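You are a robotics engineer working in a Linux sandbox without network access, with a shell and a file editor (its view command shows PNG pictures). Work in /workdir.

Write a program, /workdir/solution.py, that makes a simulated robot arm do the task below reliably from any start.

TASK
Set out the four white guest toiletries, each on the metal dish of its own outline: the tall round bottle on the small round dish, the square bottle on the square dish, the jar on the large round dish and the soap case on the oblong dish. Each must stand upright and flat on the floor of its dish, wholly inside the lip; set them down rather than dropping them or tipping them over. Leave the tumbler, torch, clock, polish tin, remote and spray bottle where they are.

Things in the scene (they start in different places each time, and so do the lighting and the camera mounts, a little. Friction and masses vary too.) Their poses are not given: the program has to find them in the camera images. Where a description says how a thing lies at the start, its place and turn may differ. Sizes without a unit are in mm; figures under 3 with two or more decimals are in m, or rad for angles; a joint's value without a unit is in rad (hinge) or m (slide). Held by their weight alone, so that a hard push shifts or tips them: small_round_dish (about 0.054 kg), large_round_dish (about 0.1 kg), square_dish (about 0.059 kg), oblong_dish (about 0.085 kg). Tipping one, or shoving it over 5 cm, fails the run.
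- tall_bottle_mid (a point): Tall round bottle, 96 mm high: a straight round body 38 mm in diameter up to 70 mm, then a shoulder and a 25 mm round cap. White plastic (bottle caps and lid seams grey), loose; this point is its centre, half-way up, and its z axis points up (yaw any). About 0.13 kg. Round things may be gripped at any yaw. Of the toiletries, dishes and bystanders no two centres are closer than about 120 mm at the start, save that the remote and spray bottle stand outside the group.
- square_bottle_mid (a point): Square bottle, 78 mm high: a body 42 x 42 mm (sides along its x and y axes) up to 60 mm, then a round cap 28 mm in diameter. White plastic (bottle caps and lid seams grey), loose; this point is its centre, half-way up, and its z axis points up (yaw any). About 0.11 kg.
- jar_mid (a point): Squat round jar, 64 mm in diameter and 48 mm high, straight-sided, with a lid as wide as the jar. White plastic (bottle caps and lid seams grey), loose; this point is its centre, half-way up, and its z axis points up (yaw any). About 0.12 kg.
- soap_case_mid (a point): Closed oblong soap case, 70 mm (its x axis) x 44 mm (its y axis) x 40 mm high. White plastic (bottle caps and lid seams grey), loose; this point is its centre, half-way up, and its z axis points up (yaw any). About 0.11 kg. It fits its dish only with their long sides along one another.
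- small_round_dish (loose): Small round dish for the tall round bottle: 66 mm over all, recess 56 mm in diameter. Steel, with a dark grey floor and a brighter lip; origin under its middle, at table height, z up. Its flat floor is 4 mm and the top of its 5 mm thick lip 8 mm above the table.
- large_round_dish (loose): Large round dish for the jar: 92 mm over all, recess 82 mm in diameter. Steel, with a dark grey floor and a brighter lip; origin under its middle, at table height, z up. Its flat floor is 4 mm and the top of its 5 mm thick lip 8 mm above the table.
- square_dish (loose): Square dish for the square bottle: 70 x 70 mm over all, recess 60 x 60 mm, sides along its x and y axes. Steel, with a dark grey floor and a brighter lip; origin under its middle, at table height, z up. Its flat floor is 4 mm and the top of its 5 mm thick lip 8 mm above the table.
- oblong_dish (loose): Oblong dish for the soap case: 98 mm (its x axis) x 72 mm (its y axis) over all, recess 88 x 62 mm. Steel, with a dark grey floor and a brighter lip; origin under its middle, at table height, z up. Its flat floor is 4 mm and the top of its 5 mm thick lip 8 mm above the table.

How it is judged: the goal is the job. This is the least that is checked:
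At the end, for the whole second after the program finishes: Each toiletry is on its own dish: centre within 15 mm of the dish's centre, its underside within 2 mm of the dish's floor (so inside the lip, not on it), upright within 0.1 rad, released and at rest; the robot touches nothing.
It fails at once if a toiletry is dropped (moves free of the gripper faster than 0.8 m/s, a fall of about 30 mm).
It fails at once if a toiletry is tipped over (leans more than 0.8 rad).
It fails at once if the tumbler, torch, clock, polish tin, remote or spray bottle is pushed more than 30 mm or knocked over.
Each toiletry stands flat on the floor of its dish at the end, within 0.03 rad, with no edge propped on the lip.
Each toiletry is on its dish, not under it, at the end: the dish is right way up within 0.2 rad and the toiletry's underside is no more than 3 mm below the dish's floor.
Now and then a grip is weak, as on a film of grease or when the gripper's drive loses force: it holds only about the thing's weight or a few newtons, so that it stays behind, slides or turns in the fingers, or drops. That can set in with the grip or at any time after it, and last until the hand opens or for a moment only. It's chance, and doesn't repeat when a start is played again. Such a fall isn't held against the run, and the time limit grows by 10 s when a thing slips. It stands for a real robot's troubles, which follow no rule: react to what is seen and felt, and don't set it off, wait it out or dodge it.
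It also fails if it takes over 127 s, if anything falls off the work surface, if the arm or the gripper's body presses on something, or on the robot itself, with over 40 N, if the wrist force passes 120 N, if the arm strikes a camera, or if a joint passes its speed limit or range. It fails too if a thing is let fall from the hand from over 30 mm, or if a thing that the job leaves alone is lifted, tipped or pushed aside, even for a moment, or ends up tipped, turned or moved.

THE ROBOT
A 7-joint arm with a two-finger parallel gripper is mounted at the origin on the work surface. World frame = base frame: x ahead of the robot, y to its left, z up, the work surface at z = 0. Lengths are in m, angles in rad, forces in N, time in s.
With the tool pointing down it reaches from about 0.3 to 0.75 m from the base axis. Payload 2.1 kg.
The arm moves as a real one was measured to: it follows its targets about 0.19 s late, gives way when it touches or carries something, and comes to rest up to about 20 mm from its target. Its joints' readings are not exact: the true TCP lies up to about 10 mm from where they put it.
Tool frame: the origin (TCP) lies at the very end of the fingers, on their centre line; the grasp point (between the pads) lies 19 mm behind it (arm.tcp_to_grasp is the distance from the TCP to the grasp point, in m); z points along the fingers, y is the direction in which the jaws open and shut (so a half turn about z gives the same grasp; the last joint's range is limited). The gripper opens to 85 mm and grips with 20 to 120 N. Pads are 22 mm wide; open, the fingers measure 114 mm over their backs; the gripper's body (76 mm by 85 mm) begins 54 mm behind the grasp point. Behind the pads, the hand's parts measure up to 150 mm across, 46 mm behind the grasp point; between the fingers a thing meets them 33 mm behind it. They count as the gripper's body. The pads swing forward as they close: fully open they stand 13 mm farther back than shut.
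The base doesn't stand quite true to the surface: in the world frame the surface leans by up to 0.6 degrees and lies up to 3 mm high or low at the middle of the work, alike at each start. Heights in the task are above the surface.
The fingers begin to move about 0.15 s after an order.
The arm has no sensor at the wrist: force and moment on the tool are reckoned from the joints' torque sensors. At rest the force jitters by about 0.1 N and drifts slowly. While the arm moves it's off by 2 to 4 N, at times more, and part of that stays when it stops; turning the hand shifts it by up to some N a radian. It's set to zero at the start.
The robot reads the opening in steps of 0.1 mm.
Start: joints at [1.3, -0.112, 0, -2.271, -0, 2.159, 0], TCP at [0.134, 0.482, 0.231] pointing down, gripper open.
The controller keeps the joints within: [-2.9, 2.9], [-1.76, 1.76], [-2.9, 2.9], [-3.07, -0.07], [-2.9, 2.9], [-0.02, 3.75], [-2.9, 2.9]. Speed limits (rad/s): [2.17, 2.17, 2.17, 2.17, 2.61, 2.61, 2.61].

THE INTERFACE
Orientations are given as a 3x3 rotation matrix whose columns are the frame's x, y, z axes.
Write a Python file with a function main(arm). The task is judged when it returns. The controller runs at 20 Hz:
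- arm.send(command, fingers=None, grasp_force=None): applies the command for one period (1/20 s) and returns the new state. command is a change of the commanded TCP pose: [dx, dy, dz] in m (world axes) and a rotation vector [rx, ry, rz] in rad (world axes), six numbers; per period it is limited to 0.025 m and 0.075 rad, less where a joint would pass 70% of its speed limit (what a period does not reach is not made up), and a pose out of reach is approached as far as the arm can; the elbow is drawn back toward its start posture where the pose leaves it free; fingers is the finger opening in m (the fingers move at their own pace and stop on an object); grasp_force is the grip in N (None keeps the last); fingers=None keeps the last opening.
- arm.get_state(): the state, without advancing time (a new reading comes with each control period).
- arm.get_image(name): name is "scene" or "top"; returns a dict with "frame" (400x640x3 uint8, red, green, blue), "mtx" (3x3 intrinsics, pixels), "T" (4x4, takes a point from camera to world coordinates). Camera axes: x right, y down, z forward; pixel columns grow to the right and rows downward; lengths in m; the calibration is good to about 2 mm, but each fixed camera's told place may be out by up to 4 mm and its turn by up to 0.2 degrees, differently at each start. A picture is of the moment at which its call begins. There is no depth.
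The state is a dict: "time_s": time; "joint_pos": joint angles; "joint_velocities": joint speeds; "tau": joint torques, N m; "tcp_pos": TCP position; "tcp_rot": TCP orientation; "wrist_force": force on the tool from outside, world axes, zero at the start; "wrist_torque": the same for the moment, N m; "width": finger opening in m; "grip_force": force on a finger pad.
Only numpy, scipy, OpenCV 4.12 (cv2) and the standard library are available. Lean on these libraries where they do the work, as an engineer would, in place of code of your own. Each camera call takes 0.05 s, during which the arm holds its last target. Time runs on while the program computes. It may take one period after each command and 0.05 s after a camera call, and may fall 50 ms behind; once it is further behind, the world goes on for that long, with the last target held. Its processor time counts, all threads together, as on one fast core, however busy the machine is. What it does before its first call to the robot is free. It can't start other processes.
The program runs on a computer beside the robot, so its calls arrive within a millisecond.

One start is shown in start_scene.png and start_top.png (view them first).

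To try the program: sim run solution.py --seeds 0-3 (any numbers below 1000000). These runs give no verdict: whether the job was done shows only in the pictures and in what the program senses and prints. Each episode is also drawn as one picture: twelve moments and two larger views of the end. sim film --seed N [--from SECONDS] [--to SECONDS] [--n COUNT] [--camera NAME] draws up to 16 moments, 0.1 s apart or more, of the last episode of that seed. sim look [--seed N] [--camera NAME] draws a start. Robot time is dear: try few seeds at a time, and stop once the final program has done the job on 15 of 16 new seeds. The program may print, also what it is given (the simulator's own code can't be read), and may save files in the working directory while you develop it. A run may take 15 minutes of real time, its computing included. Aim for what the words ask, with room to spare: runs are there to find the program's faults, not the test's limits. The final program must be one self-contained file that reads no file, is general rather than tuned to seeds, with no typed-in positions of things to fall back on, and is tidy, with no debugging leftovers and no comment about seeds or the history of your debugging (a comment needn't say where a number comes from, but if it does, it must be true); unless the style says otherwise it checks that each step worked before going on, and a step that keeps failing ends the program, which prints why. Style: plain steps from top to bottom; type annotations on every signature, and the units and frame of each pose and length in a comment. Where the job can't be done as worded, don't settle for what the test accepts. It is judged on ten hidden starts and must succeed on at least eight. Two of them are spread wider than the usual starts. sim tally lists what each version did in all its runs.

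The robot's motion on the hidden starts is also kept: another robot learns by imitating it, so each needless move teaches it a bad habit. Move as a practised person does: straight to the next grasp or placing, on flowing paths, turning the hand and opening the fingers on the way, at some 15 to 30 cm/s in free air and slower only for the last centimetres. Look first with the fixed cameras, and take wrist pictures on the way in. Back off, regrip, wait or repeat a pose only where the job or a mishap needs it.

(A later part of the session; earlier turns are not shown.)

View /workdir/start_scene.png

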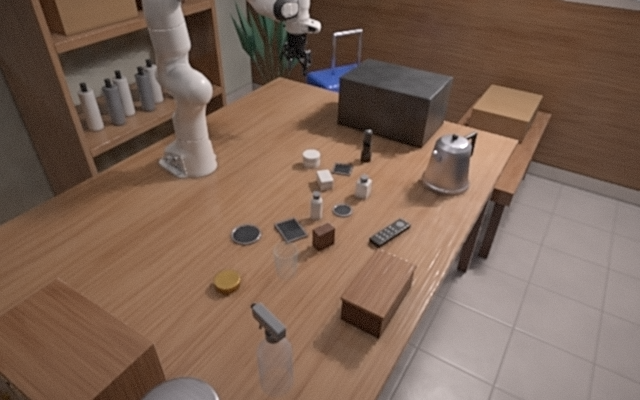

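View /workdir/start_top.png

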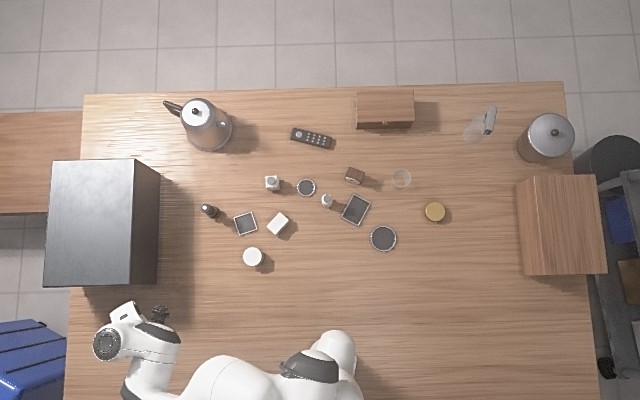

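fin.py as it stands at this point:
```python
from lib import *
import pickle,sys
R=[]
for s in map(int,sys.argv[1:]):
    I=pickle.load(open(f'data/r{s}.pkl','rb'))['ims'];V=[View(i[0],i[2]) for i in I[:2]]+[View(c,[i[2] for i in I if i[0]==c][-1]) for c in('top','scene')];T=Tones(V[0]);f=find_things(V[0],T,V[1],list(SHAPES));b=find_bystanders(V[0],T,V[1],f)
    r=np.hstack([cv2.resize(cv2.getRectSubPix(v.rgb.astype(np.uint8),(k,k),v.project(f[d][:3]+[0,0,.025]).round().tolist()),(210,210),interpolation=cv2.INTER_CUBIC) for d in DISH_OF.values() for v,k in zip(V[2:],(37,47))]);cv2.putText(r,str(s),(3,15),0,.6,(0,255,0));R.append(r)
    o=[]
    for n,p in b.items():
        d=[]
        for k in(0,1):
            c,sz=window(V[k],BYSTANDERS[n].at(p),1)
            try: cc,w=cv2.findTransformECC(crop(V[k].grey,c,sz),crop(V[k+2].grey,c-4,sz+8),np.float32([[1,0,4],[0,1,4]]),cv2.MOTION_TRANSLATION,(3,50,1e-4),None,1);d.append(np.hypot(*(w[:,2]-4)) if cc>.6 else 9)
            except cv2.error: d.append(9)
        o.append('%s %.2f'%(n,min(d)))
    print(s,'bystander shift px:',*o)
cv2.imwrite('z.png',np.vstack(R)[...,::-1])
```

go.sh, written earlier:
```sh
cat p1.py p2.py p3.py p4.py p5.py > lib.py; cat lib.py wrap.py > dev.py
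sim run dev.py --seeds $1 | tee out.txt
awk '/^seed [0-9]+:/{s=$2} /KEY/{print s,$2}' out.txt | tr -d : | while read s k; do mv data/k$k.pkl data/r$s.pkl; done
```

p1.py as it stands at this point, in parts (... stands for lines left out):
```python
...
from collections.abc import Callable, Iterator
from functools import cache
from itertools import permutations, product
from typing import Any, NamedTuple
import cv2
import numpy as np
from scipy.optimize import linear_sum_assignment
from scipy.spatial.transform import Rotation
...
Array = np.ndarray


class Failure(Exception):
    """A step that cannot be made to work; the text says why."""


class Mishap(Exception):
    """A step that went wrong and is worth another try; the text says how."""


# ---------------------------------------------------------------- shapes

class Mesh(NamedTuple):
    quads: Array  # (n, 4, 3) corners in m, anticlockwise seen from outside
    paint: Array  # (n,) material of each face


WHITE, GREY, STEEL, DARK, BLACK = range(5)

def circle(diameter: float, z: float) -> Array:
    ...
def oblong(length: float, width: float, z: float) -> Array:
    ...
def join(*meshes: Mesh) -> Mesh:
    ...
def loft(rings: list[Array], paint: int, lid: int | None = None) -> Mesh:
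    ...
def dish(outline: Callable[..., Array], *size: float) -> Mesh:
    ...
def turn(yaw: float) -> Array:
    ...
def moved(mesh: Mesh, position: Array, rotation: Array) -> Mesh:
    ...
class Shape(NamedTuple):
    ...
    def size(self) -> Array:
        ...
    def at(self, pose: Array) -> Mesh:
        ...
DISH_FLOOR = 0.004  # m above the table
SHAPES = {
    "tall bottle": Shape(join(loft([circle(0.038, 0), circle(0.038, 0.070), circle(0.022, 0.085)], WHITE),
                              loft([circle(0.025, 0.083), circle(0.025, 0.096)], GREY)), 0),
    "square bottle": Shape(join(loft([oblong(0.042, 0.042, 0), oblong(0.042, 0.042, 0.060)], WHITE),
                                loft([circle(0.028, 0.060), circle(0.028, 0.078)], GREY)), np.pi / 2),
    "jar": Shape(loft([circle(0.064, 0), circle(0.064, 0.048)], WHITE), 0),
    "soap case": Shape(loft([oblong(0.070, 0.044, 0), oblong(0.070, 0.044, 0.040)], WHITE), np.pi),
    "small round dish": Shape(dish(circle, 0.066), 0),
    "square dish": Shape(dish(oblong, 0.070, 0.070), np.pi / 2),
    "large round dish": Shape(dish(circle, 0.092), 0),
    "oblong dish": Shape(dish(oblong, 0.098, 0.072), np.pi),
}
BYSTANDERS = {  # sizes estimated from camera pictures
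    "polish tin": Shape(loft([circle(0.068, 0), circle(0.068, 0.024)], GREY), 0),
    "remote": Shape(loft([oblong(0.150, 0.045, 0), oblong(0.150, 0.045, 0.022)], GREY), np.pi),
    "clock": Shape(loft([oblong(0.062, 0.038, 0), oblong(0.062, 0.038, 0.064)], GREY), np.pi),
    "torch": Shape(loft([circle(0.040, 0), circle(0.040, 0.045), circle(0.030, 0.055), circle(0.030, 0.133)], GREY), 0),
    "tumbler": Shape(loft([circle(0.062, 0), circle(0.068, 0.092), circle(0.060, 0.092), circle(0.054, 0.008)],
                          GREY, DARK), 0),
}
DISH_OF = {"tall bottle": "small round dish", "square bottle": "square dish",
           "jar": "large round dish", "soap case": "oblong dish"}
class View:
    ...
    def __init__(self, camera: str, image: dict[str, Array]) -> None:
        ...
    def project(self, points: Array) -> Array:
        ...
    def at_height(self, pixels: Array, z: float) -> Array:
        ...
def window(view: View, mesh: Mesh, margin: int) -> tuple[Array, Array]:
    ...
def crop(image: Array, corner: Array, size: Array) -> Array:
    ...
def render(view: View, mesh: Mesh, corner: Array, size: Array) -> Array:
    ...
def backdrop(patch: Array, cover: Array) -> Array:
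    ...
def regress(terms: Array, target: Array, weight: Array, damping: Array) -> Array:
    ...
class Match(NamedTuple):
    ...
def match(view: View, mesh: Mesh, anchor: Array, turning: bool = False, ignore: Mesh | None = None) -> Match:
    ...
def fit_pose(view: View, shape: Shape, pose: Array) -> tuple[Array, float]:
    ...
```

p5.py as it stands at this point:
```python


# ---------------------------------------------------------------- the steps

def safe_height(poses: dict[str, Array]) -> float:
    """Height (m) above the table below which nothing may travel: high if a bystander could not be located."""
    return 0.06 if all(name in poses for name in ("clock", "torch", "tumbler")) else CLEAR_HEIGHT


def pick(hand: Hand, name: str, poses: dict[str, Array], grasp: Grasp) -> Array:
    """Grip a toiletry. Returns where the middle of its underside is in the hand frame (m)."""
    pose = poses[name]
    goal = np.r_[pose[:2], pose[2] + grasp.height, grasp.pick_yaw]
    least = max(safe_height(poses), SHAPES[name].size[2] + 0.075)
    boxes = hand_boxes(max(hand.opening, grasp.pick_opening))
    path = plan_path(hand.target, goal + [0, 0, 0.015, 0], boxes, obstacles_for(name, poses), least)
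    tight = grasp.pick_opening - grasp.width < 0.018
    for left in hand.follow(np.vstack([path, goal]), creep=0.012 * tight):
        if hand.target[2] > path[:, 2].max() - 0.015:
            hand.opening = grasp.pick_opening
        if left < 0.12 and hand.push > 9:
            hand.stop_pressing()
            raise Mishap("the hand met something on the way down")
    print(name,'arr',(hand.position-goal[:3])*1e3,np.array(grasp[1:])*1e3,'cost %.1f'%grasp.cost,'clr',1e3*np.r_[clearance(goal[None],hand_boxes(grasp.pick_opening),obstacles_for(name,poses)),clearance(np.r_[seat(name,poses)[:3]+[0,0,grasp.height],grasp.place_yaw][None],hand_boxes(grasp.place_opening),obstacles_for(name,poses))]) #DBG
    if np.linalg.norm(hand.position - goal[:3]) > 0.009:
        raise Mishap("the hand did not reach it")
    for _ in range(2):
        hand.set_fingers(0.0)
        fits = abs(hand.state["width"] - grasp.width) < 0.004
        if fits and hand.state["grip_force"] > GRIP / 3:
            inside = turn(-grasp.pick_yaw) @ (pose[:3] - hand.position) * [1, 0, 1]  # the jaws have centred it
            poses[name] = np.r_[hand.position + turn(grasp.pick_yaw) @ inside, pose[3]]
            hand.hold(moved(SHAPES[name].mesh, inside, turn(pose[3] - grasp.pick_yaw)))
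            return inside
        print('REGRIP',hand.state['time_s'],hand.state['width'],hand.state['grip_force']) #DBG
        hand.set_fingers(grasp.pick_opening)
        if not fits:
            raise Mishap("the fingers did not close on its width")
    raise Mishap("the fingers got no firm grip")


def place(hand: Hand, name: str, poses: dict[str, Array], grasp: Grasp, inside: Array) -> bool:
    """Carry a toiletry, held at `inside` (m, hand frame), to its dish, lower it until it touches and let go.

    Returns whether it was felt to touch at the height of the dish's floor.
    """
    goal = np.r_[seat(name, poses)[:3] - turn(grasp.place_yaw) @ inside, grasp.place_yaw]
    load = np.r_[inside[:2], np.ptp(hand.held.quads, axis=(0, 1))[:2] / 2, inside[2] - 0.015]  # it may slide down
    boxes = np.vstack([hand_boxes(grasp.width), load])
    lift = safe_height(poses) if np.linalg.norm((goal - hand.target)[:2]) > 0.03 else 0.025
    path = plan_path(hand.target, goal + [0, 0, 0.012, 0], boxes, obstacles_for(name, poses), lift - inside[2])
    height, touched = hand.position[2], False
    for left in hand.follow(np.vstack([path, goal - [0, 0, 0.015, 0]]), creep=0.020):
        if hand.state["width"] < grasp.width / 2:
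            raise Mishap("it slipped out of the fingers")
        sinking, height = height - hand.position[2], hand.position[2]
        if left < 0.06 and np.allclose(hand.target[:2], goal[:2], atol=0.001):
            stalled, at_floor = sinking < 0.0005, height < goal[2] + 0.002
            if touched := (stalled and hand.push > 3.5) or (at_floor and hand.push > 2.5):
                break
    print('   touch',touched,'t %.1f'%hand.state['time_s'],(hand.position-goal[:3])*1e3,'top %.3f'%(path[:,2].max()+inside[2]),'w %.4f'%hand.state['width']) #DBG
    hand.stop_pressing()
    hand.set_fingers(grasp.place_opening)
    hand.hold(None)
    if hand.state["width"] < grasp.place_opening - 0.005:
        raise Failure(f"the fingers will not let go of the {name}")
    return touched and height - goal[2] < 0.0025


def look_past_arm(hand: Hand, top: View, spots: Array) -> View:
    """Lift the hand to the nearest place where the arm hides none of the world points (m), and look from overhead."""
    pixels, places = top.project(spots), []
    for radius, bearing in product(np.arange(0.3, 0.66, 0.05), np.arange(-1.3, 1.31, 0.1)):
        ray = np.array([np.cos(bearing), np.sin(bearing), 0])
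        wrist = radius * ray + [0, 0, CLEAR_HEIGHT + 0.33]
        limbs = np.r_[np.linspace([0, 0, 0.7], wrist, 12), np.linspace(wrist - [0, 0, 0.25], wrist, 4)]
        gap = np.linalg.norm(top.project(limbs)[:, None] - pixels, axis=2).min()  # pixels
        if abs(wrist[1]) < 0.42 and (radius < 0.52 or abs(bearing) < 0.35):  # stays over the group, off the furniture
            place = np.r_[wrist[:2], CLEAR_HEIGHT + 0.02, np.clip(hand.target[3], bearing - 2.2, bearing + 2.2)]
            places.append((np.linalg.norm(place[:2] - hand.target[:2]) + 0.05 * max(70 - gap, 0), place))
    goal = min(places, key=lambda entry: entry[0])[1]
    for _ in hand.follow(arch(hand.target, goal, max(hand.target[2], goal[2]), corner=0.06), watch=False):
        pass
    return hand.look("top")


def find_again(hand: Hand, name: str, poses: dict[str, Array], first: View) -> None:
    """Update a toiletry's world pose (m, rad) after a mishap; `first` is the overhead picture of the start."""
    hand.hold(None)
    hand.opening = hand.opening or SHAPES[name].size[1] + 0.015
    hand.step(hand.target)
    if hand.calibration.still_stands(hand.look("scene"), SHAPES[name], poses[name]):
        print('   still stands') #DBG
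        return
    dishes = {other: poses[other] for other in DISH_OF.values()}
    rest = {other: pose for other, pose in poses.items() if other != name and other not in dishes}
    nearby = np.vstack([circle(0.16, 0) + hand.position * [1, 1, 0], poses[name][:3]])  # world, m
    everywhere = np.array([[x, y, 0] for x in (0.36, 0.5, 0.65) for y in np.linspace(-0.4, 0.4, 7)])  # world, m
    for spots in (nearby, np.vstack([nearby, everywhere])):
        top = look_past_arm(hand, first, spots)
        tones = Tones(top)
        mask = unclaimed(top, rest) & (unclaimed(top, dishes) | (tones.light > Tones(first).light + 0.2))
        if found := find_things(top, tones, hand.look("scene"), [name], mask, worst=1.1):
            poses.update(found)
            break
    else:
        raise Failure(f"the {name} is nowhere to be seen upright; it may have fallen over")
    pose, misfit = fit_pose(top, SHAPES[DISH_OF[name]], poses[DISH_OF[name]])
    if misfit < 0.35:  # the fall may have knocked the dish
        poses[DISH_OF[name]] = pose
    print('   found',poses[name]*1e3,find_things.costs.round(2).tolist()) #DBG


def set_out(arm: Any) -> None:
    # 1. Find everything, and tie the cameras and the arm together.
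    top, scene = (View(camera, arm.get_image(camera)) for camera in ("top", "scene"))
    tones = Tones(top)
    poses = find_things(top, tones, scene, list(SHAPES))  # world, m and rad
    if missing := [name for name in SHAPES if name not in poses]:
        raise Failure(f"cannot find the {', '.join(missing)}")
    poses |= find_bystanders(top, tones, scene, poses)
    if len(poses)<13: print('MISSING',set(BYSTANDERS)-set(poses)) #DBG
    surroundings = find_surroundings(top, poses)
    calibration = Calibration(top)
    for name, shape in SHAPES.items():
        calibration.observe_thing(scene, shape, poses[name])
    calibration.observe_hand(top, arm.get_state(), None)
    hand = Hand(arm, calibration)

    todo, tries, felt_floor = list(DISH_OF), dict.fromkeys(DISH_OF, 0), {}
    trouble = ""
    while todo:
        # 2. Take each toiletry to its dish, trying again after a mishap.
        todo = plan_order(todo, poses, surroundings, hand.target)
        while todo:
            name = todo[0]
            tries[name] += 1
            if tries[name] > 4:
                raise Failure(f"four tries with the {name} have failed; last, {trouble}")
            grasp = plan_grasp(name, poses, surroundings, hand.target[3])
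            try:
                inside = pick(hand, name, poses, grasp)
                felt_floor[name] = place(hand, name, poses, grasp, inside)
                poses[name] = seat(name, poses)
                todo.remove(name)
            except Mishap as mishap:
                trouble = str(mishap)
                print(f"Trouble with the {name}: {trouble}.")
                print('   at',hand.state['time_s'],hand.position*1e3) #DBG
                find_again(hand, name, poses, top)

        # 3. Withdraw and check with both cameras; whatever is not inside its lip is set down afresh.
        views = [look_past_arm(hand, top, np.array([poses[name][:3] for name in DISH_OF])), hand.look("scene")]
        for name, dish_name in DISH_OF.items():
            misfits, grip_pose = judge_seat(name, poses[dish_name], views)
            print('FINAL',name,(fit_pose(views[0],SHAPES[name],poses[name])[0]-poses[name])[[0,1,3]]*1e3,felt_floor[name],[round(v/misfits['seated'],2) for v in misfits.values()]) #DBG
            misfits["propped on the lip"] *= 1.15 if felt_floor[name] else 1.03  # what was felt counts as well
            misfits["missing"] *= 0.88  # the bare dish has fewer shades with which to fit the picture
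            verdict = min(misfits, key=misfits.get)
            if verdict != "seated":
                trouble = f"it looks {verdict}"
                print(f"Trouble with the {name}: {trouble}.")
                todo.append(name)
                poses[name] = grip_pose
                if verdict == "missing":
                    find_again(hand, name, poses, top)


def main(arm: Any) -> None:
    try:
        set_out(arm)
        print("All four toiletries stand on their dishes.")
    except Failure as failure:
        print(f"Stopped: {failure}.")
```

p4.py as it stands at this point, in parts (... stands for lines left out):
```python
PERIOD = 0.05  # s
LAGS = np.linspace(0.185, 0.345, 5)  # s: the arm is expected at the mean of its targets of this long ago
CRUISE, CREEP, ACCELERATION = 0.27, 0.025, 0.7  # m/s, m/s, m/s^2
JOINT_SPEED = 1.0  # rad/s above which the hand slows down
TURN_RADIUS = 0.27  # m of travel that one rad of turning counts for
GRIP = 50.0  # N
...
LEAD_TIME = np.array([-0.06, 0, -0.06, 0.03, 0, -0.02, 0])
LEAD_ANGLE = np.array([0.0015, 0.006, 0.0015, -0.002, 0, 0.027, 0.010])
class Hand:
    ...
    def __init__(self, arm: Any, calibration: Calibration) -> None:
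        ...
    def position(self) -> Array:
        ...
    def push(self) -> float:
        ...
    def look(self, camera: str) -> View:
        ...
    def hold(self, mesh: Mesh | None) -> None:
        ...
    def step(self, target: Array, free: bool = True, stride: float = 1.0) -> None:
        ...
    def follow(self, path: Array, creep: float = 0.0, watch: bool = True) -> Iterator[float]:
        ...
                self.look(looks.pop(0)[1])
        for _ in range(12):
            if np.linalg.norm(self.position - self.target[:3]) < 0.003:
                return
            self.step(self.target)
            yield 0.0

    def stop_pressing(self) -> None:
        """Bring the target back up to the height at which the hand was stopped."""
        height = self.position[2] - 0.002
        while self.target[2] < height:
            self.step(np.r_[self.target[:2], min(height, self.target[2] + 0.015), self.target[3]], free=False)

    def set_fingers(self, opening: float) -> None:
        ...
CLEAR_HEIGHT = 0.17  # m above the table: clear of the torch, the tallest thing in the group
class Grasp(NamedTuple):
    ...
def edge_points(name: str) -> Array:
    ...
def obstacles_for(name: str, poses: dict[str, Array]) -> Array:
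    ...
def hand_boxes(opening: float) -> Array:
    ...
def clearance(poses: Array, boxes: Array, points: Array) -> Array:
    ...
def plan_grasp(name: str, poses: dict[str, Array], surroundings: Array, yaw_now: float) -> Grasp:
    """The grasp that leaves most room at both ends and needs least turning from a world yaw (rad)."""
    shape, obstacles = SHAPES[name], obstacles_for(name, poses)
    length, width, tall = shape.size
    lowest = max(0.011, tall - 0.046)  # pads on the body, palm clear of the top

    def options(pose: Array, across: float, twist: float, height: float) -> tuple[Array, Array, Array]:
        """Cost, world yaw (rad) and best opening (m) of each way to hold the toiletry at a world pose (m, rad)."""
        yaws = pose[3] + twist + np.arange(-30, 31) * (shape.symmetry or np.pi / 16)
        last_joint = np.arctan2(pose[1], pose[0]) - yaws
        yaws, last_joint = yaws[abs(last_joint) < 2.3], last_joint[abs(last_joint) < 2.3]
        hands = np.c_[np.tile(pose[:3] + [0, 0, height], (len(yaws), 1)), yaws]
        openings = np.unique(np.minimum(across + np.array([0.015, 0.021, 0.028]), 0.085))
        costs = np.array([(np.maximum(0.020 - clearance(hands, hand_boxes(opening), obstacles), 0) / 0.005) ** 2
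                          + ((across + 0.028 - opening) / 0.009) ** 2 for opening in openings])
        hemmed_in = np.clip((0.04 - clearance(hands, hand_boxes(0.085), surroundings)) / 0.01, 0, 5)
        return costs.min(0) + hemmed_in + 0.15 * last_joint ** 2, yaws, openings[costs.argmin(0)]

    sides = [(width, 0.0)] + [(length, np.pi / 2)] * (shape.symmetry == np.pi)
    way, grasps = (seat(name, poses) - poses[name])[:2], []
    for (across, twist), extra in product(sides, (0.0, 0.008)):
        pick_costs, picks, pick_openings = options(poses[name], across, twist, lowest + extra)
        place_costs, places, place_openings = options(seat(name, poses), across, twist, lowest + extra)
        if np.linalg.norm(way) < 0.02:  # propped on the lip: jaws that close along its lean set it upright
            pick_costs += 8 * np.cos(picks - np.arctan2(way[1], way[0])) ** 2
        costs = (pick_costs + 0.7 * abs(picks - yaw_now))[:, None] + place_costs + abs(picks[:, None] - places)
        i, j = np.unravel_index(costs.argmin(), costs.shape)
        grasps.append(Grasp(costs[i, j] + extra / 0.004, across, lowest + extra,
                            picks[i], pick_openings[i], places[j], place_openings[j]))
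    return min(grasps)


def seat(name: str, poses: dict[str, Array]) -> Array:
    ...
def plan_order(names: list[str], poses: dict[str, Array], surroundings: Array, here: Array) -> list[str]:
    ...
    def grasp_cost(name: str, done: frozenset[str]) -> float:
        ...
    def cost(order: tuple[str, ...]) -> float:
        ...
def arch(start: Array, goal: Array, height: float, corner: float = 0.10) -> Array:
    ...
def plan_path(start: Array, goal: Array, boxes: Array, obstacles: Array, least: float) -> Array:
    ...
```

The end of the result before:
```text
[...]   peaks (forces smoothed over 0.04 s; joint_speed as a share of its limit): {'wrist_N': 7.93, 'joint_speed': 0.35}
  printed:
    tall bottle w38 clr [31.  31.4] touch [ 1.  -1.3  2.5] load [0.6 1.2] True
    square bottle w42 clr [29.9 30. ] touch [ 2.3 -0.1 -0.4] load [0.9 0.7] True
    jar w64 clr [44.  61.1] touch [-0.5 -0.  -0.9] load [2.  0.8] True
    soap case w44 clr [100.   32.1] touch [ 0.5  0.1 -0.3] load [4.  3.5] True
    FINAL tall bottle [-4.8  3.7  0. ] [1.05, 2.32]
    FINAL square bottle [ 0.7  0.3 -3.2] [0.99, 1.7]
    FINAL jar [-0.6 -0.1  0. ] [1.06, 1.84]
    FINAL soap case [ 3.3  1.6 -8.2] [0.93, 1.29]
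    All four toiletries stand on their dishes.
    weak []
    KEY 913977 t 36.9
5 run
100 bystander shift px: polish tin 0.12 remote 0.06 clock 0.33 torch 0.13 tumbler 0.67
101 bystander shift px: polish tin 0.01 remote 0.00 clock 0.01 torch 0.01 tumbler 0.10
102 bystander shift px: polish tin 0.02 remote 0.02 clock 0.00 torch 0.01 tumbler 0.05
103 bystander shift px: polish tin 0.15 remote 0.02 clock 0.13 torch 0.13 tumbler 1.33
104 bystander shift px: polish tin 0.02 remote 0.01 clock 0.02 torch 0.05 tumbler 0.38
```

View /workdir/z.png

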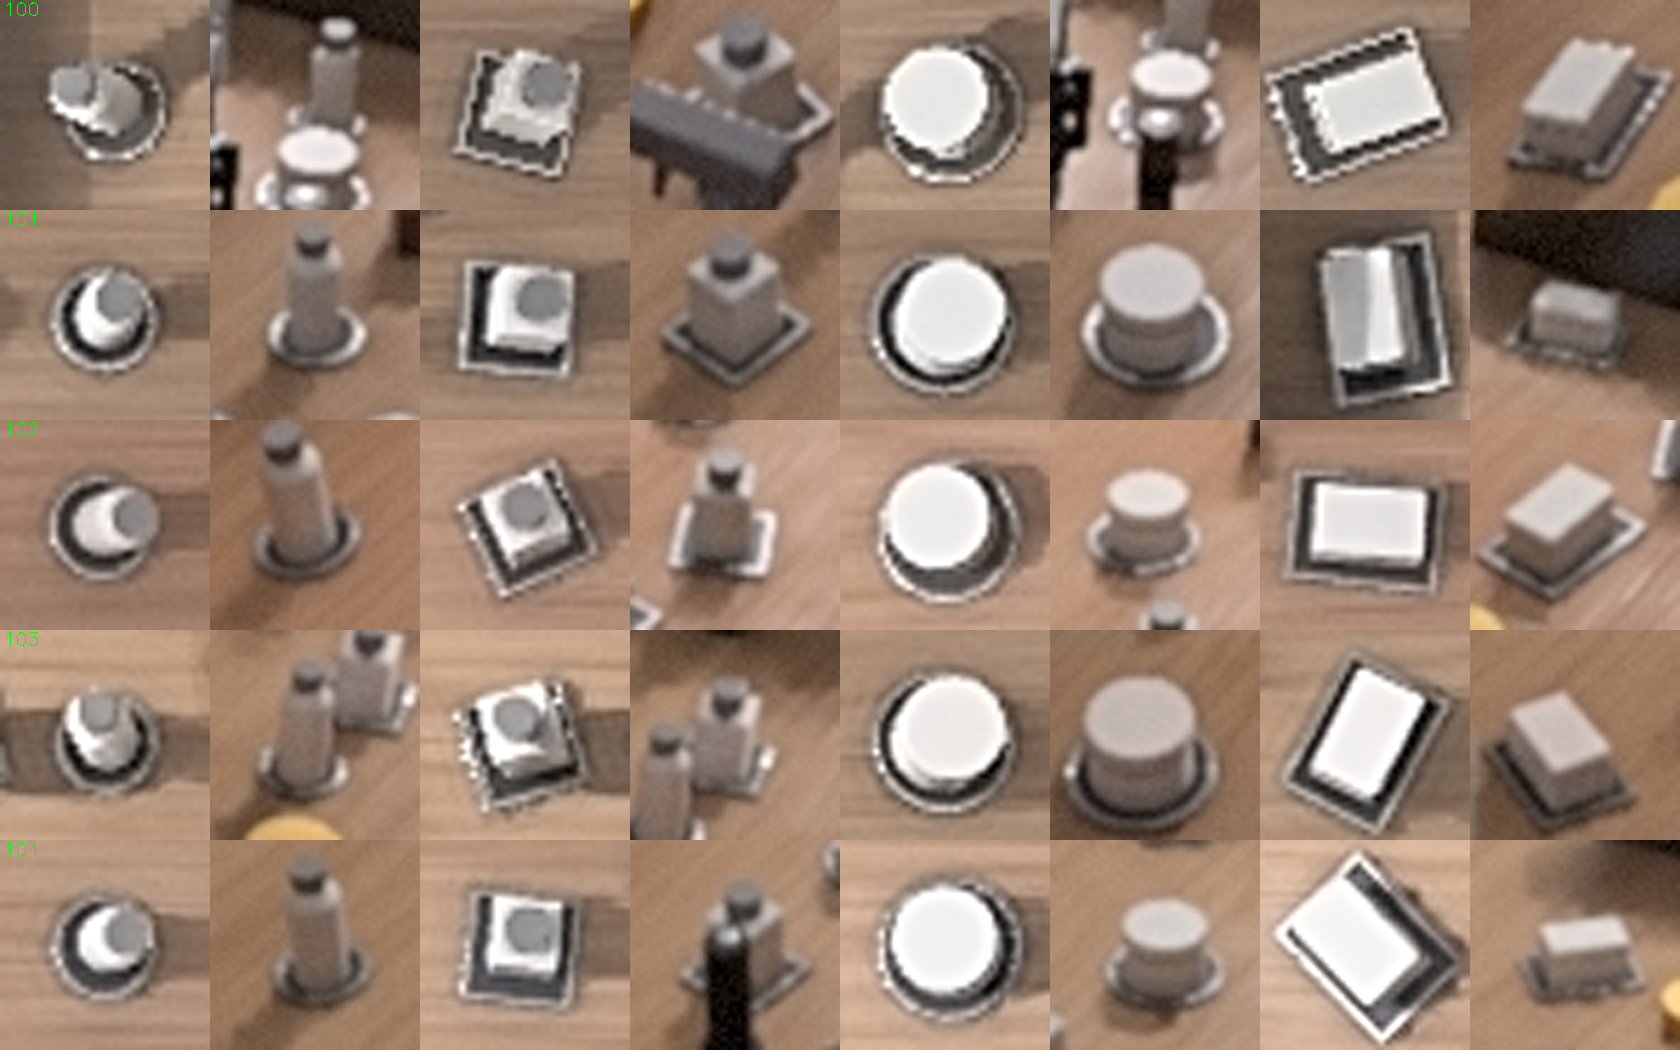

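```bash
cd /workdir; cat > by.py <<'E'
from lib import *
import pickle,sys
R=[]
for a in sys.argv[1:]:
    s,n=a.split(':');I=pickle.load(open(f'data/r{s}.pkl','rb'))['ims'];V=[View(i[0],i[2]) for i in I[:2]]+[View(c,[i[2] for i in I if i[0]==c][-1]) for c in('top','scene')];T=Tones(V[0]);f=find_things(V[0],T,V[1],list(SHAPES));p=find_bystanders(V[0],T,V[1],f)[n];r=[]
    for v in (V[0],V[2],V[1],V[3]):
        u=v.project(p[:3]+[0,0,.05]).round();z=cv2.resize(cv2.getRectSubPix(v.rgb.astype(np.uint8),(51,51),u.tolist()),None,fx=8,fy=8,interpolation=cv2.INTER_CUBIC);z[::40,::3]=0;z[::3,::40]=0;r.append(z)
    R.append(np.hstack(r))
cv2.imwrite('z.png',np.vstack(R)[...,::-1])
E
python3 by.py 103:tumbler 100:tumbler; cat > wk.py <<'E'
import pickle,numpy as np,sys
for k in sys.argv[1:]:
    S=pickle.load(open(f'data/r{k}.pkl','rb'))['steps'];w=[a[5] and s[5] and s[1]['grip_force']<35 for a,s in zip(S[:1]+S,S)]
    for i in np.flatnonzero(np.diff(np.int8(w))>0):
        print(k,'%.1f'%S[i][1]['time_s'],' '.join('%.0fN/z%.0f/w%.0f'%(s[1]['grip_force'],s[1]['tcp_pos'][2]*1e3,s[1]['width']*1e3) for s in S[i:i+18]))
E
python3 wk.py 101 102 103
```

View /workdir/z.png

```text
101 12.4 56N/z19/w63 27N/z19/w63 21N/z19/w63 20N/z20/w63 20N/z22/w63 20N/z26/w63 20N/z34/w63 20N/z44/w63 20N/z57/w63 20N/z71/w63 20N/z87/w63 20N/z102/w63 20N/z116/w63 20N/z128/w63 20N/z137/w63 20N/z144/w63 20N/z149/w63 20N/z152/w63
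102 19.9 54N/z14/w43 10N/z14/w44 4N/z14/w44 3N/z15/w44 3N/z18/w44 2N/z23/w44 2N/z30/w44 1N/z39/w44 0N/z48/w38 0N/z57/w30 0N/z64/w22 0N/z69/w14 0N/z72/w6 0N/z74/w0 0N/z74/w6 0N/z74/w13 0N/z75/w21 0N/z76/w28
103 10.6 57N/z21/w63 32N/z21/w63 26N/z21/w63 25N/z22/w63 25N/z23/w63 25N/z27/w63 25N/z33/w63 25N/z41/w63 25N/z50/w63 25N/z59/w63 25N/z67/w63 25N/z73/w63 25N/z77/w63 25N/z79/w63 25N/z78/w63 25N/z77/w63 25N/z77/w63 25N/z76/w63
103 22.8 54N/z38/w41 11N/z38/w42 7N/z38/w42 6N/z39/w42 6N/z42/w42 5N/z47/w42 4N/z54/w42 0N/z65/w41 0N/z78/w33 0N/z94/w25 0N/z109/w17 0N/z125/w9 0N/z152/w0 0N/z167/w13 0N/z168/w21 0N/z167/w28 0N/z164/w36 0N/z160/w43
```

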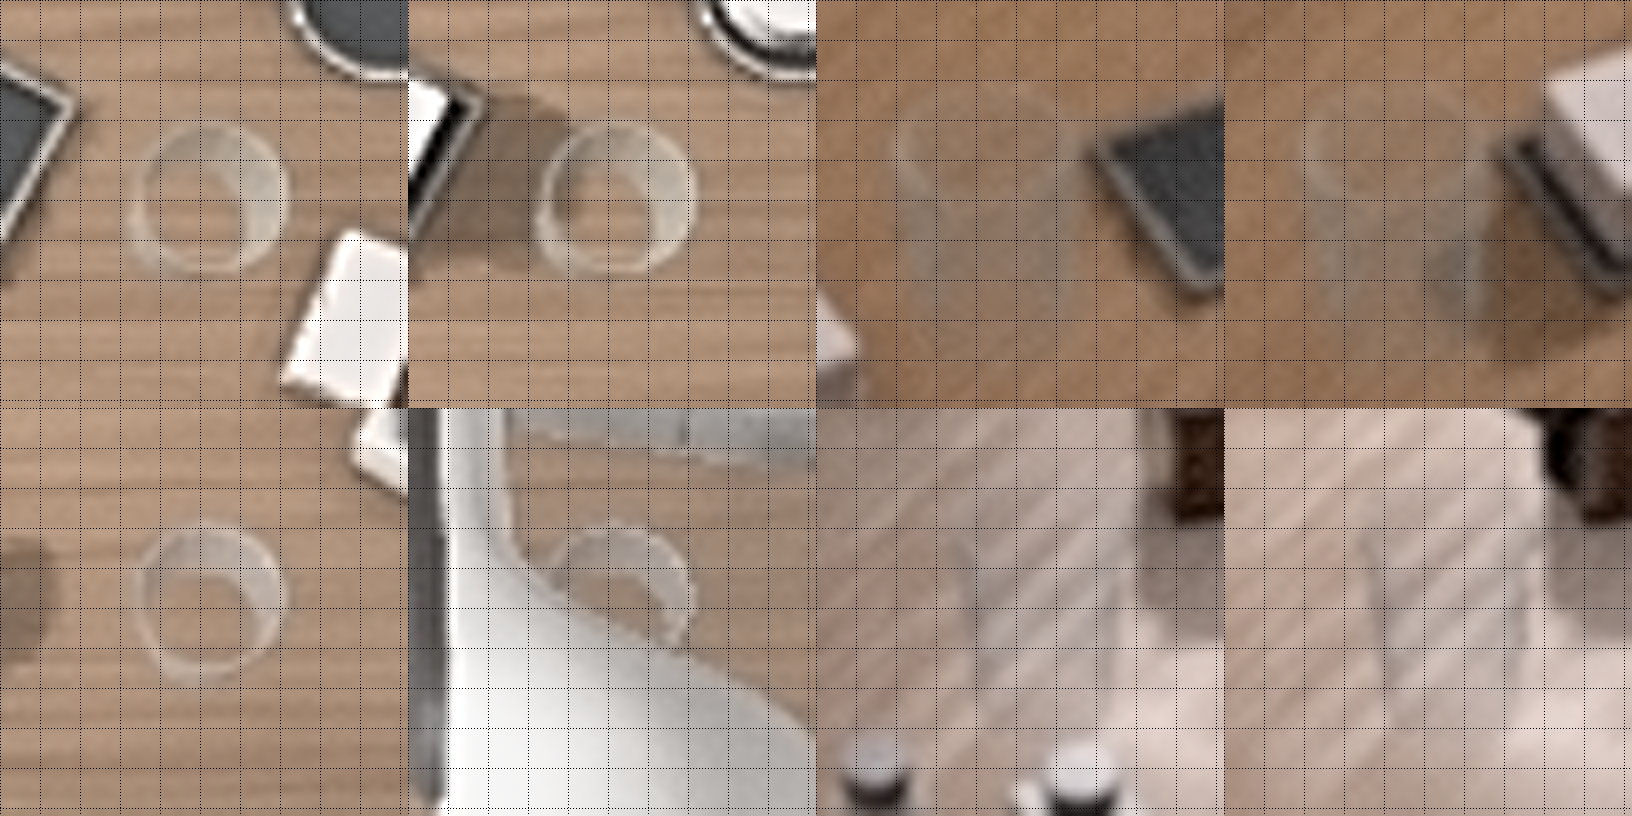

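```bash
cd /workdir; python3 - <<'E'
def rep(s,a,b):
    assert a in s,a
    return s.replace(a,b)
s=open('p1.py').read()
s=rep(s,'''the text says how."""
''','''the text says how."""


class WeakGrip(Exception):
    """The grip gave way at lift-off, and the toiletry is back where it stood."""
''');open('p1.py','w').write(s)
s=''.join(l for l in open('p5.py') if '#DBG' not in l)
s=rep(s,'''def pick(hand: Hand, name: str, poses: dict[str, Array], grasp: Grasp) -> Array:
    """Grip a toiletry. Returns where the middle of its underside is in the hand frame (m)."""''','''def reach_for(hand: Hand, name: str, poses: dict[str, Array], grasp: Grasp) -> None:
    """Bring the open fingers down round a toiletry; `poses` are world poses (m, rad)."""''')
a=s.index("    for _ in range(2):");b=s.index("def place")
s=s[:a]+'''

def grip(hand: Hand, name: str, poses: dict[str, Array], grasp: Grasp) -> Array:
    """Close on a toiletry. Returns where the middle of its underside is in the hand frame (m)."""
    hand.set_fingers(0.0)
    if abs(hand.state["width"] - grasp.width) > 0.004:
        hand.set_fingers(grasp.pick_opening)
        raise Mishap("the fingers did not close on its width")
    pose = poses[name]  # world, m and rad
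    inside = turn(-grasp.pick_yaw) @ (pose[:3] - hand.position) * [1, 0, 1]  # the jaws have centred it
    poses[name] = np.r_[hand.position + turn(grasp.pick_yaw) @ inside, pose[3]]
    hand.hold(moved(SHAPES[name].mesh, inside, turn(pose[3] - grasp.pick_yaw)))
    return inside


'''+s[b:]
s=rep(s,"    height, touched = hand.position[2], False\n","    start, height, touched = hand.position, hand.position[2], False  # world, m\n")
s=rep(s,'''        if hand.state["width"] < grasp.width / 2:''','''        if hand.state["grip_force"] < 0.6 * GRIP and np.linalg.norm(hand.position - start) < 0.008:
            hand.go(np.array([hand.target, path[0]]))
            raise WeakGrip
        if hand.state["width"] < grasp.width / 2:''')
s=rep(s,"def look_past_arm",'''def transfer(hand: Hand, name: str, poses: dict[str, Array], grasp: Grasp) -> bool:
    """Take a toiletry from its world pose (m, rad) to its dish. Returns whether it was felt to touch the floor."""
    reach_for(hand, name, poses, grasp)
    for _ in range(3):
        inside = grip(hand, name, poses, grasp)  # m, hand frame
        try:
            return place(hand, name, poses, grasp, inside)
        except WeakGrip:
            print(f"The grip on the {name} gave way; gripping again.")
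            hand.set_fingers(grasp.pick_opening)
            hand.hold(None)
    raise Mishap("the grip keeps giving way")


def look_past_arm''')
s=rep(s,'''    for _ in hand.follow(arch(hand.target, goal, max(hand.target[2], goal[2]), corner=0.06), watch=False):
        pass
''','''    hand.go(arch(hand.target, goal, max(hand.target[2], goal[2]), corner=0.06))
''')
s=rep(s,'''                inside = pick(hand, name, poses, grasp)
                felt_floor[name] = place(hand, name, poses, grasp, inside)
''','''                felt_floor[name] = transfer(hand, name, poses, grasp)
''')
s=rep(s,"grasp.height, grasp.pick_yaw]\n","grasp.height, grasp.pick_yaw]  # world, m and rad\n")
s=rep(s,"size[2] + 0.075)\n","size[2] + 0.075)  # m, world z\n")
s=rep(s,"@ inside, grasp.place_yaw]\n","@ inside, grasp.place_yaw]  # world, m and rad\n")
s=rep(s,"else 0.025\n","else 0.025  # m above the table\n")
open('p5.py','w').write(s)
s=open('p4.py').read()
s=rep(s,"    def stop_pressing",'''    def go(self, path: Array) -> None:
        """Move along world poses (m, rad) without taking pictures."""
        for _ in self.follow(path, watch=False):
            pass

    def stop_pressing''')
s=rep(s,"# pads on the body, palm clear of the top","# m above its underside: pads on the body, palm clear of the top")
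open('p4.py','w').write(s)
E
bash go.sh 200-205 | grep -v drawn; python3 fin.py 200 201 202 203 204 205
```

View /workdir/z.png

```text
seed 200: ran (31.17 s, 1.38 s of it while the program computed)
  peaks (forces smoothed over 0.04 s; joint_speed as a share of its limit): {'wrist_N': 8.4, 'joint_speed': 0.48}
  printed:
    tall bottle w38 clr [75.2 66. ] touch [1.2 0.4 1. ] load [0.4 0.6] True
    jar w64 clr [43.8 54.6] touch [-0.1 -0.2 -1.6] load [0.6 1.1] True
    square bottle w42 clr [43.2 44.6] touch [-0.6 -0.7 -2.1] load [0.5 0.1] True
    soap case w44 clr [44.6 64. ] touch [-1.   0.4 -0.1] load [1.3 0.9] True
    FINAL tall bottle [ 6.  -2.3  0. ] [0.95, 1.77]
    FINAL square bottle [ 2.6  0.2 14.5] [1.0, 1.54]
    FINAL jar [ 0.8 -0.7  0. ] [1.07, 2.29]
    FINAL soap case [ -1.8   0.5 -27.4] [0.99, 2.07]
    All four toiletries stand on their dishes.
    weak []
    KEY 947316 t 29.8
seed 201: ran (40.9 s, 0.85 s of it while the program computed)
  peaks (forces smoothed over 0.04 s; joint_speed as a share of its limit): {'wrist_N': 9.69, 'joint_speed': 0.38}
  printed:
    tall bottle w38 clr [26.7 31. ] touch [ 0.5  0.5 -1.3] load [-0.4  0.6] True
    square bottle w42 clr [13.  40.2] touch [ 0.2  0.1 -3.3] load [-0.9  0.2] True
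    soap case w44 clr [100.   24.7] touch [ 0.   0.6 -1.4] load [-0.5  1.9] True
    jar w64 clr [22.  29.2] touch [ 0.1 -0.5 -1.4] load [-0.1  0.2] True
    FINAL tall bottle [4.7 4.7 0. ] [0.98, 1.08]
    Trouble with the tall bottle: it looks missing.
    Stopped: the tall bottle is nowhere to be seen upright; it may have fallen over.
    weak [(16.28, 20), (16.33, 19), (16.38, 18), (16.48, 18), (16.53, 18), (16.58, 18), (16.63, 18), (16.68, 18), (16.73, 18), (16.78, 18), (16.83, 18), (16.88, 18)]
    KEY 940211 t 39.6
seed 202: ran (32.95 s, 1.35 s of it while the program computed)
  peaks (forces smoothed over 0.04 s; joint_speed as a share of its limit): {'wrist_N': 8.13, 'joint_speed': 0.46}
  printed:
    square bottle w42 clr [19.6 43.7] touch [-0.9  0.  -1.1] load [2.3 1.4] True
    soap case w44 clr [39.6 52.1] touch [-1.   0.2 -0.3] load [-0.1  0.6] True
    jar w64 clr [ 20.1 100. ] touch [ 0.7  1.3 -1.3] load [1.7 2.6] True
    tall bottle w38 clr [40.6 66. ] touch [ 0.1 -0.2 -0.3] load [0.9 1.4] True
    FINAL tall bottle [-0.2 -4.2  0. ] [1.4, 2.33]
    FINAL square bottle [-1.8 -3.6  0.4] [1.03, 1.83]
    FINAL jar [-0.9  0.5  0. ] [1.27, 2.49]
    FINAL soap case [-2.3  0.8 13.3] [1.01, 2.66]
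    All four toiletries stand on their dishes.
    weak []
    KEY 917196 t 31.6
seed 203: ran (33.88 s, 1.38 s of it while the program computed)
  peaks (forces smoothed over 0.04 s; joint_speed as a share of its limit): {'wrist_N': 8.52, 'joint_speed': 0.35}
  printed:
    square bottle w42 clr [39.7 68.2] touch [-0.1  0.1 -0.1] load [-0.3 -0.4] True
    jar w64 clr [21.6 36.1] touch [-0.3  0.5 -0.8] load [1.5 3.2] True
    tall bottle w38 clr [41.6 41.7] touch [ 2.2  0.8 -0.5] load [-0.   0.6] True
    soap case w44 clr [ 67.3 100. ] touch [-0.2  2.   0.9] load [0.9 1.7] True
    FINAL tall bottle [-6.5 -2.3  0. ] [0.96, 1.42]
    FINAL square bottle [ 2.2  1.8 12.5] [1.02, 1.42]
    FINAL jar [ 0.1 -0.7  0. ] [1.22, 4.1]
    FINAL soap case [-1.5  4.5 10.7] [1.05, 2.05]
    All four toiletries stand on their dishes.
    weak []
    KEY 917296 t 32.6
seed 204: ran (33.93 s, 1.33 s of it while the program computed)
  peaks (forces smoothed over 0.04 s; joint_speed as a share of its limit): {'wrist_N': 9.3, 'joint_speed': 0.39}
  printed:
    square bottle w42 clr [10. 38.] touch [-0.2 -0.4  1.1] load [0.2 0.6] True
    jar w64 clr [38.9 23.9] touch [-0.9  0.3 -0.8] load [0.3 1. ] True
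    tall bottle w38 clr [ 24. 100.] touch [ 1.4  0.3 -0.3] load [0.9 1.3] True
    soap case w44 clr [100.   57.7] touch [1.2 0.4 0.2] load [0.9 2.4] True
    FINAL tall bottle [ 2.8 -1.1  0. ] [1.03, 1.91]
    FINAL square bottle [ 2.6 -2.9 31.9] [1.11, 2.08]
    FINAL jar [-0.8 -0.   0. ] [1.15, 2.22]
    FINAL soap case [-1.  -0.5 10.7] [1.08, 1.86]
    All four toiletries stand on their dishes.
    weak []
    KEY 876114 t 32.6
seed 205: ran (35.08 s, 1.33 s of it while the program computed)
  peaks (forces smoothed over 0.04 s; joint_speed as a share of its limit): {'wrist_N': 9.32, 'joint_speed': 0.44}
  printed:
    square bottle w42 clr [19.7 49.7] touch [-0.5  2.2  0.3] load [-1.7 -2.7] True
    jar w64 clr [ 58.2 100. ] touch [-0.8  1.8 -1.6] load [0. 0.] True
    tall bottle w38 clr [81.8 22.1] touch [ 2.9 -0.9 -0.4] load [-0.9 -0.3] True
    The grip on the soap case gave way; gripping again.
    soap case w70 clr [17.3 59.6] touch [ 1.2 -0.2 -5.6] load [2.7 1.6] True
    FINAL tall bottle [-4.2  1.   0. ] [1.01, 1.83]
    FINAL square bottle [  4.4  -0.7 -42.2] [1.06, 1.72]
    FINAL jar [1.8 2.5 0. ] [1.09, 3.05]
    FINAL soap case [-1.4 -0.2 15.6] [1.46, 3.1]
    All four toiletries stand on their dishes.
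    weak [(24.01, 26), (24.06, 8), (24.11, 5), (24.16, 5), (24.21, 5), (24.26, 4), (24.31, 4), (24.36, 4), (24.41, 4), (24.46, 4), (24.51, 4), (24.56, 5)]
    KEY 926319 t 33.8
6 run
200 bystander shift px: polish tin 0.06 remote 0.03 clock 0.03 torch 0.02 tumbler 0.06
201 bystander shift px: polish tin 0.01 remote 0.01 clock 0.06 torch 0.01 tumbler 0.06
202 bystander shift px: polish tin 0.14 remote 0.03 clock 0.02 torch 0.31 tumbler 0.02
203 bystander shift px: polish tin 0.09 remote 0.04 clock 0.02 torch 0.03 tumbler 0.01
204 bystander shift px: polish tin 0.01 remote 0.01 clock 0.02 torch 0.02 tumbler 9.00
205 bystander shift px: polish tin 0.14 remote 0.04 clock 0.68 torch 0.03 tumbler 0.04
```

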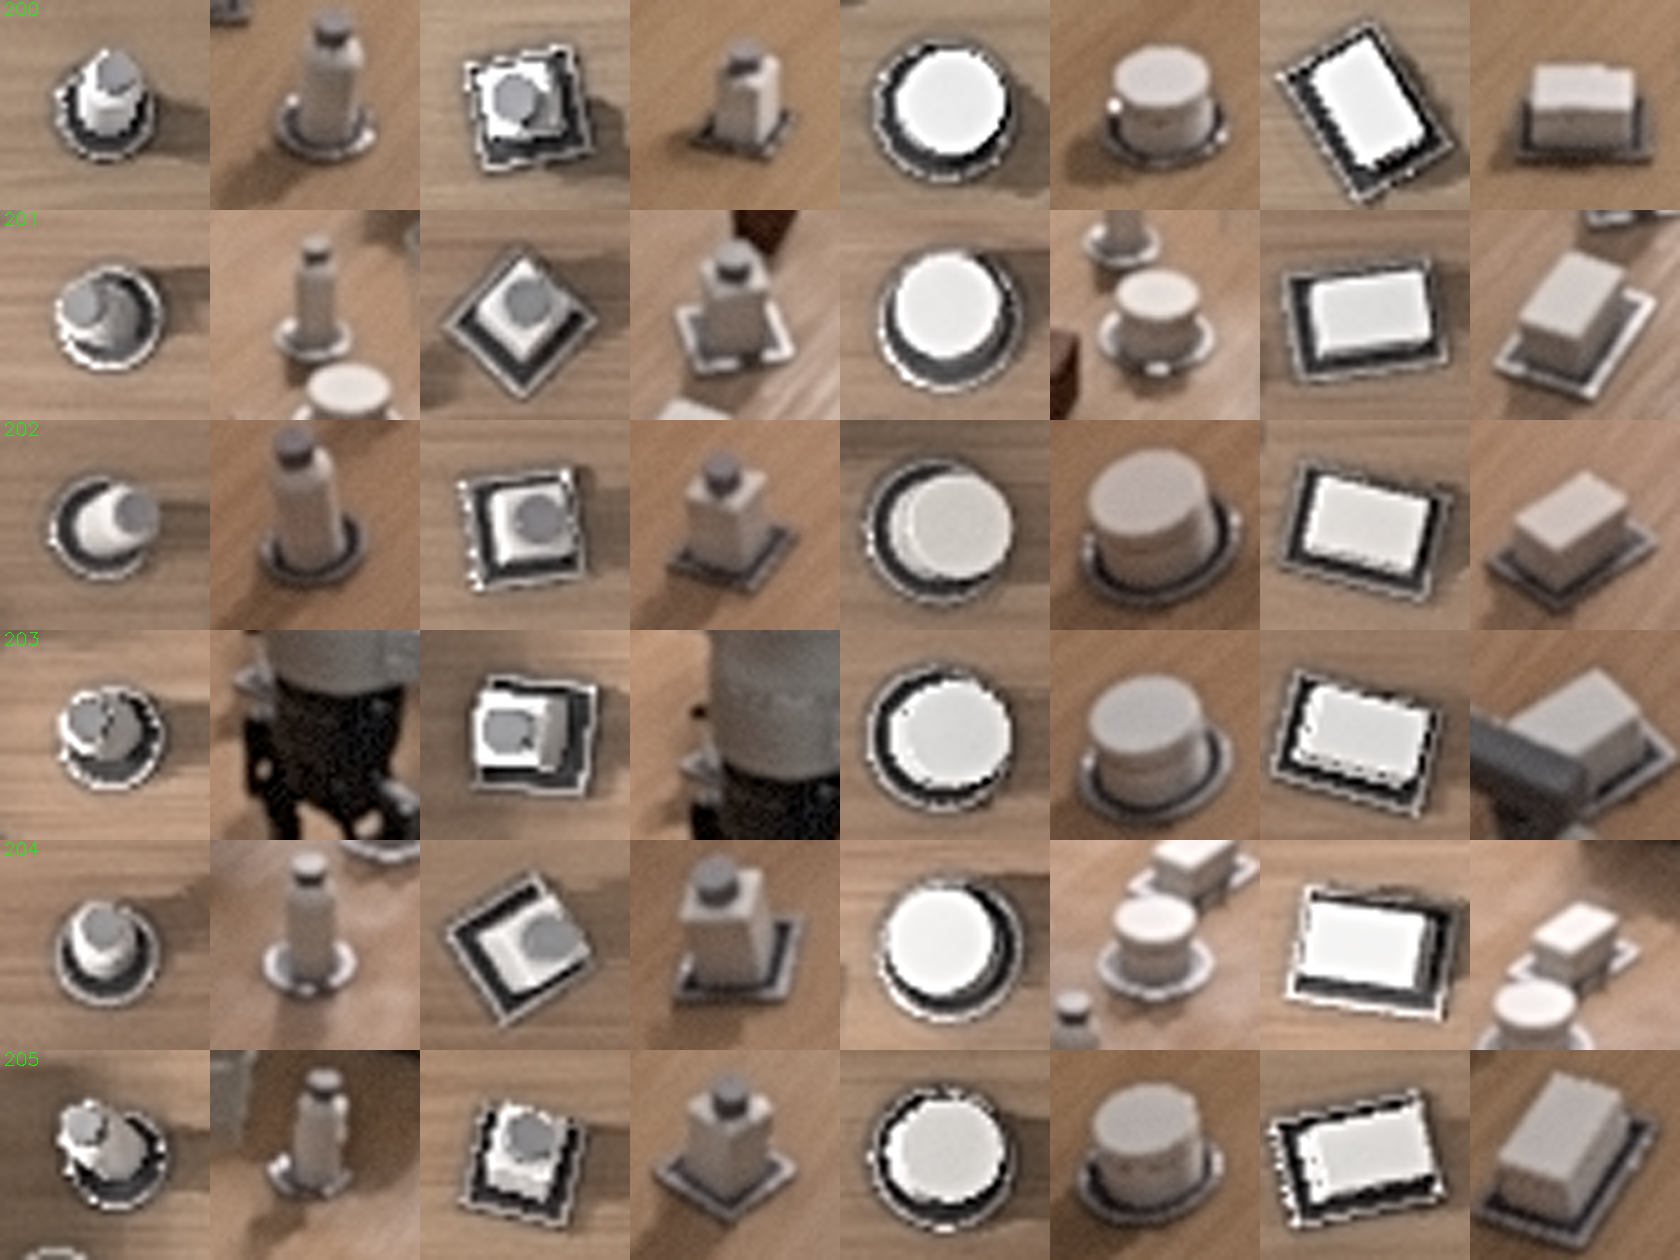

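```bash
cd /workdir; python3 by.py 204:tumbler 205:clock; cat > t16.py <<'E'
from lib import *
import pickle
for k,t in [('c5',40.5),('r15',99),('r14',99)]+[(f'r{s}',99) for s in (5,6,7,8,9,10,11,12,13,100,101,102,103,104,200,201,202,203,204,205)]:
    I=pickle.load(open(f'data/{k}.pkl','rb'))['ims'];V=[View(i[0],i[2]) for i in I[:2]];v=View('top',[i[2] for i in I if i[1]['time_s']<t and i[0]=='top'][-1]);f=find_things(V[0],Tones(V[0]),V[1],list(SHAPES));o=[]
    for d in DISH_OF.values():
        w=window(v,SHAPES[d].at(f[d]),-1);o.append(cv2.matchTemplate(crop(v.grey,*w),crop(V[0].grey,*w),cv2.TM_CCOEFF_NORMED).item())
    print(k,np.round(o,2))
E
python3 t16.py
```

View /workdir/z.png

```text
c5 [ 0.87 -0.11 -0.53 -0.35]
r15 [ 0.97  0.97 -0.21 -0.09]
r14 [-0.08 -0.21 -0.39 -0.6 ]
r5 [ 0.41 -0.05 -0.46 -0.22]
r6 [ 0.    0.03 -0.55 -0.23]
r7 [-0.24  0.17 -0.49 -0.36]
r8 [-0.47 -0.48 -0.37 -0.36]
r9 [-0.3  -0.06 -0.38 -0.1 ]
r10 [-0.39  0.13 -0.64 -0.46]
r11 [-0.07  0.25 -0.54 -0.38]
r12 [-0.13  0.35 -0.31 -0.44]
r13 [ 0.22 -0.19 -0.55 -0.15]
r100 [-0.24 -0.26 -0.44 -0.32]
r101 [-0.23 -0.17 -0.6  -0.24]
r102 [-0.29 -0.16 -0.37 -0.52]
r103 [-0.18  0.15 -0.52 -0.4 ]
r104 [-0.19 -0.1  -0.41  0.08]
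r200 [-0.19 -0.07 -0.59 -0.36]
r201 [ 0.34 -0.24 -0.47 -0.56]
r202 [-0.28 -0.13 -0.43 -0.48]
r203 [ 0.39 -0.16 -0.54 -0.61]
r204 [-0.3  -0.29 -0.44 -0.34]
r205 [-0.26 -0.17 -0.62 -0.41]
```

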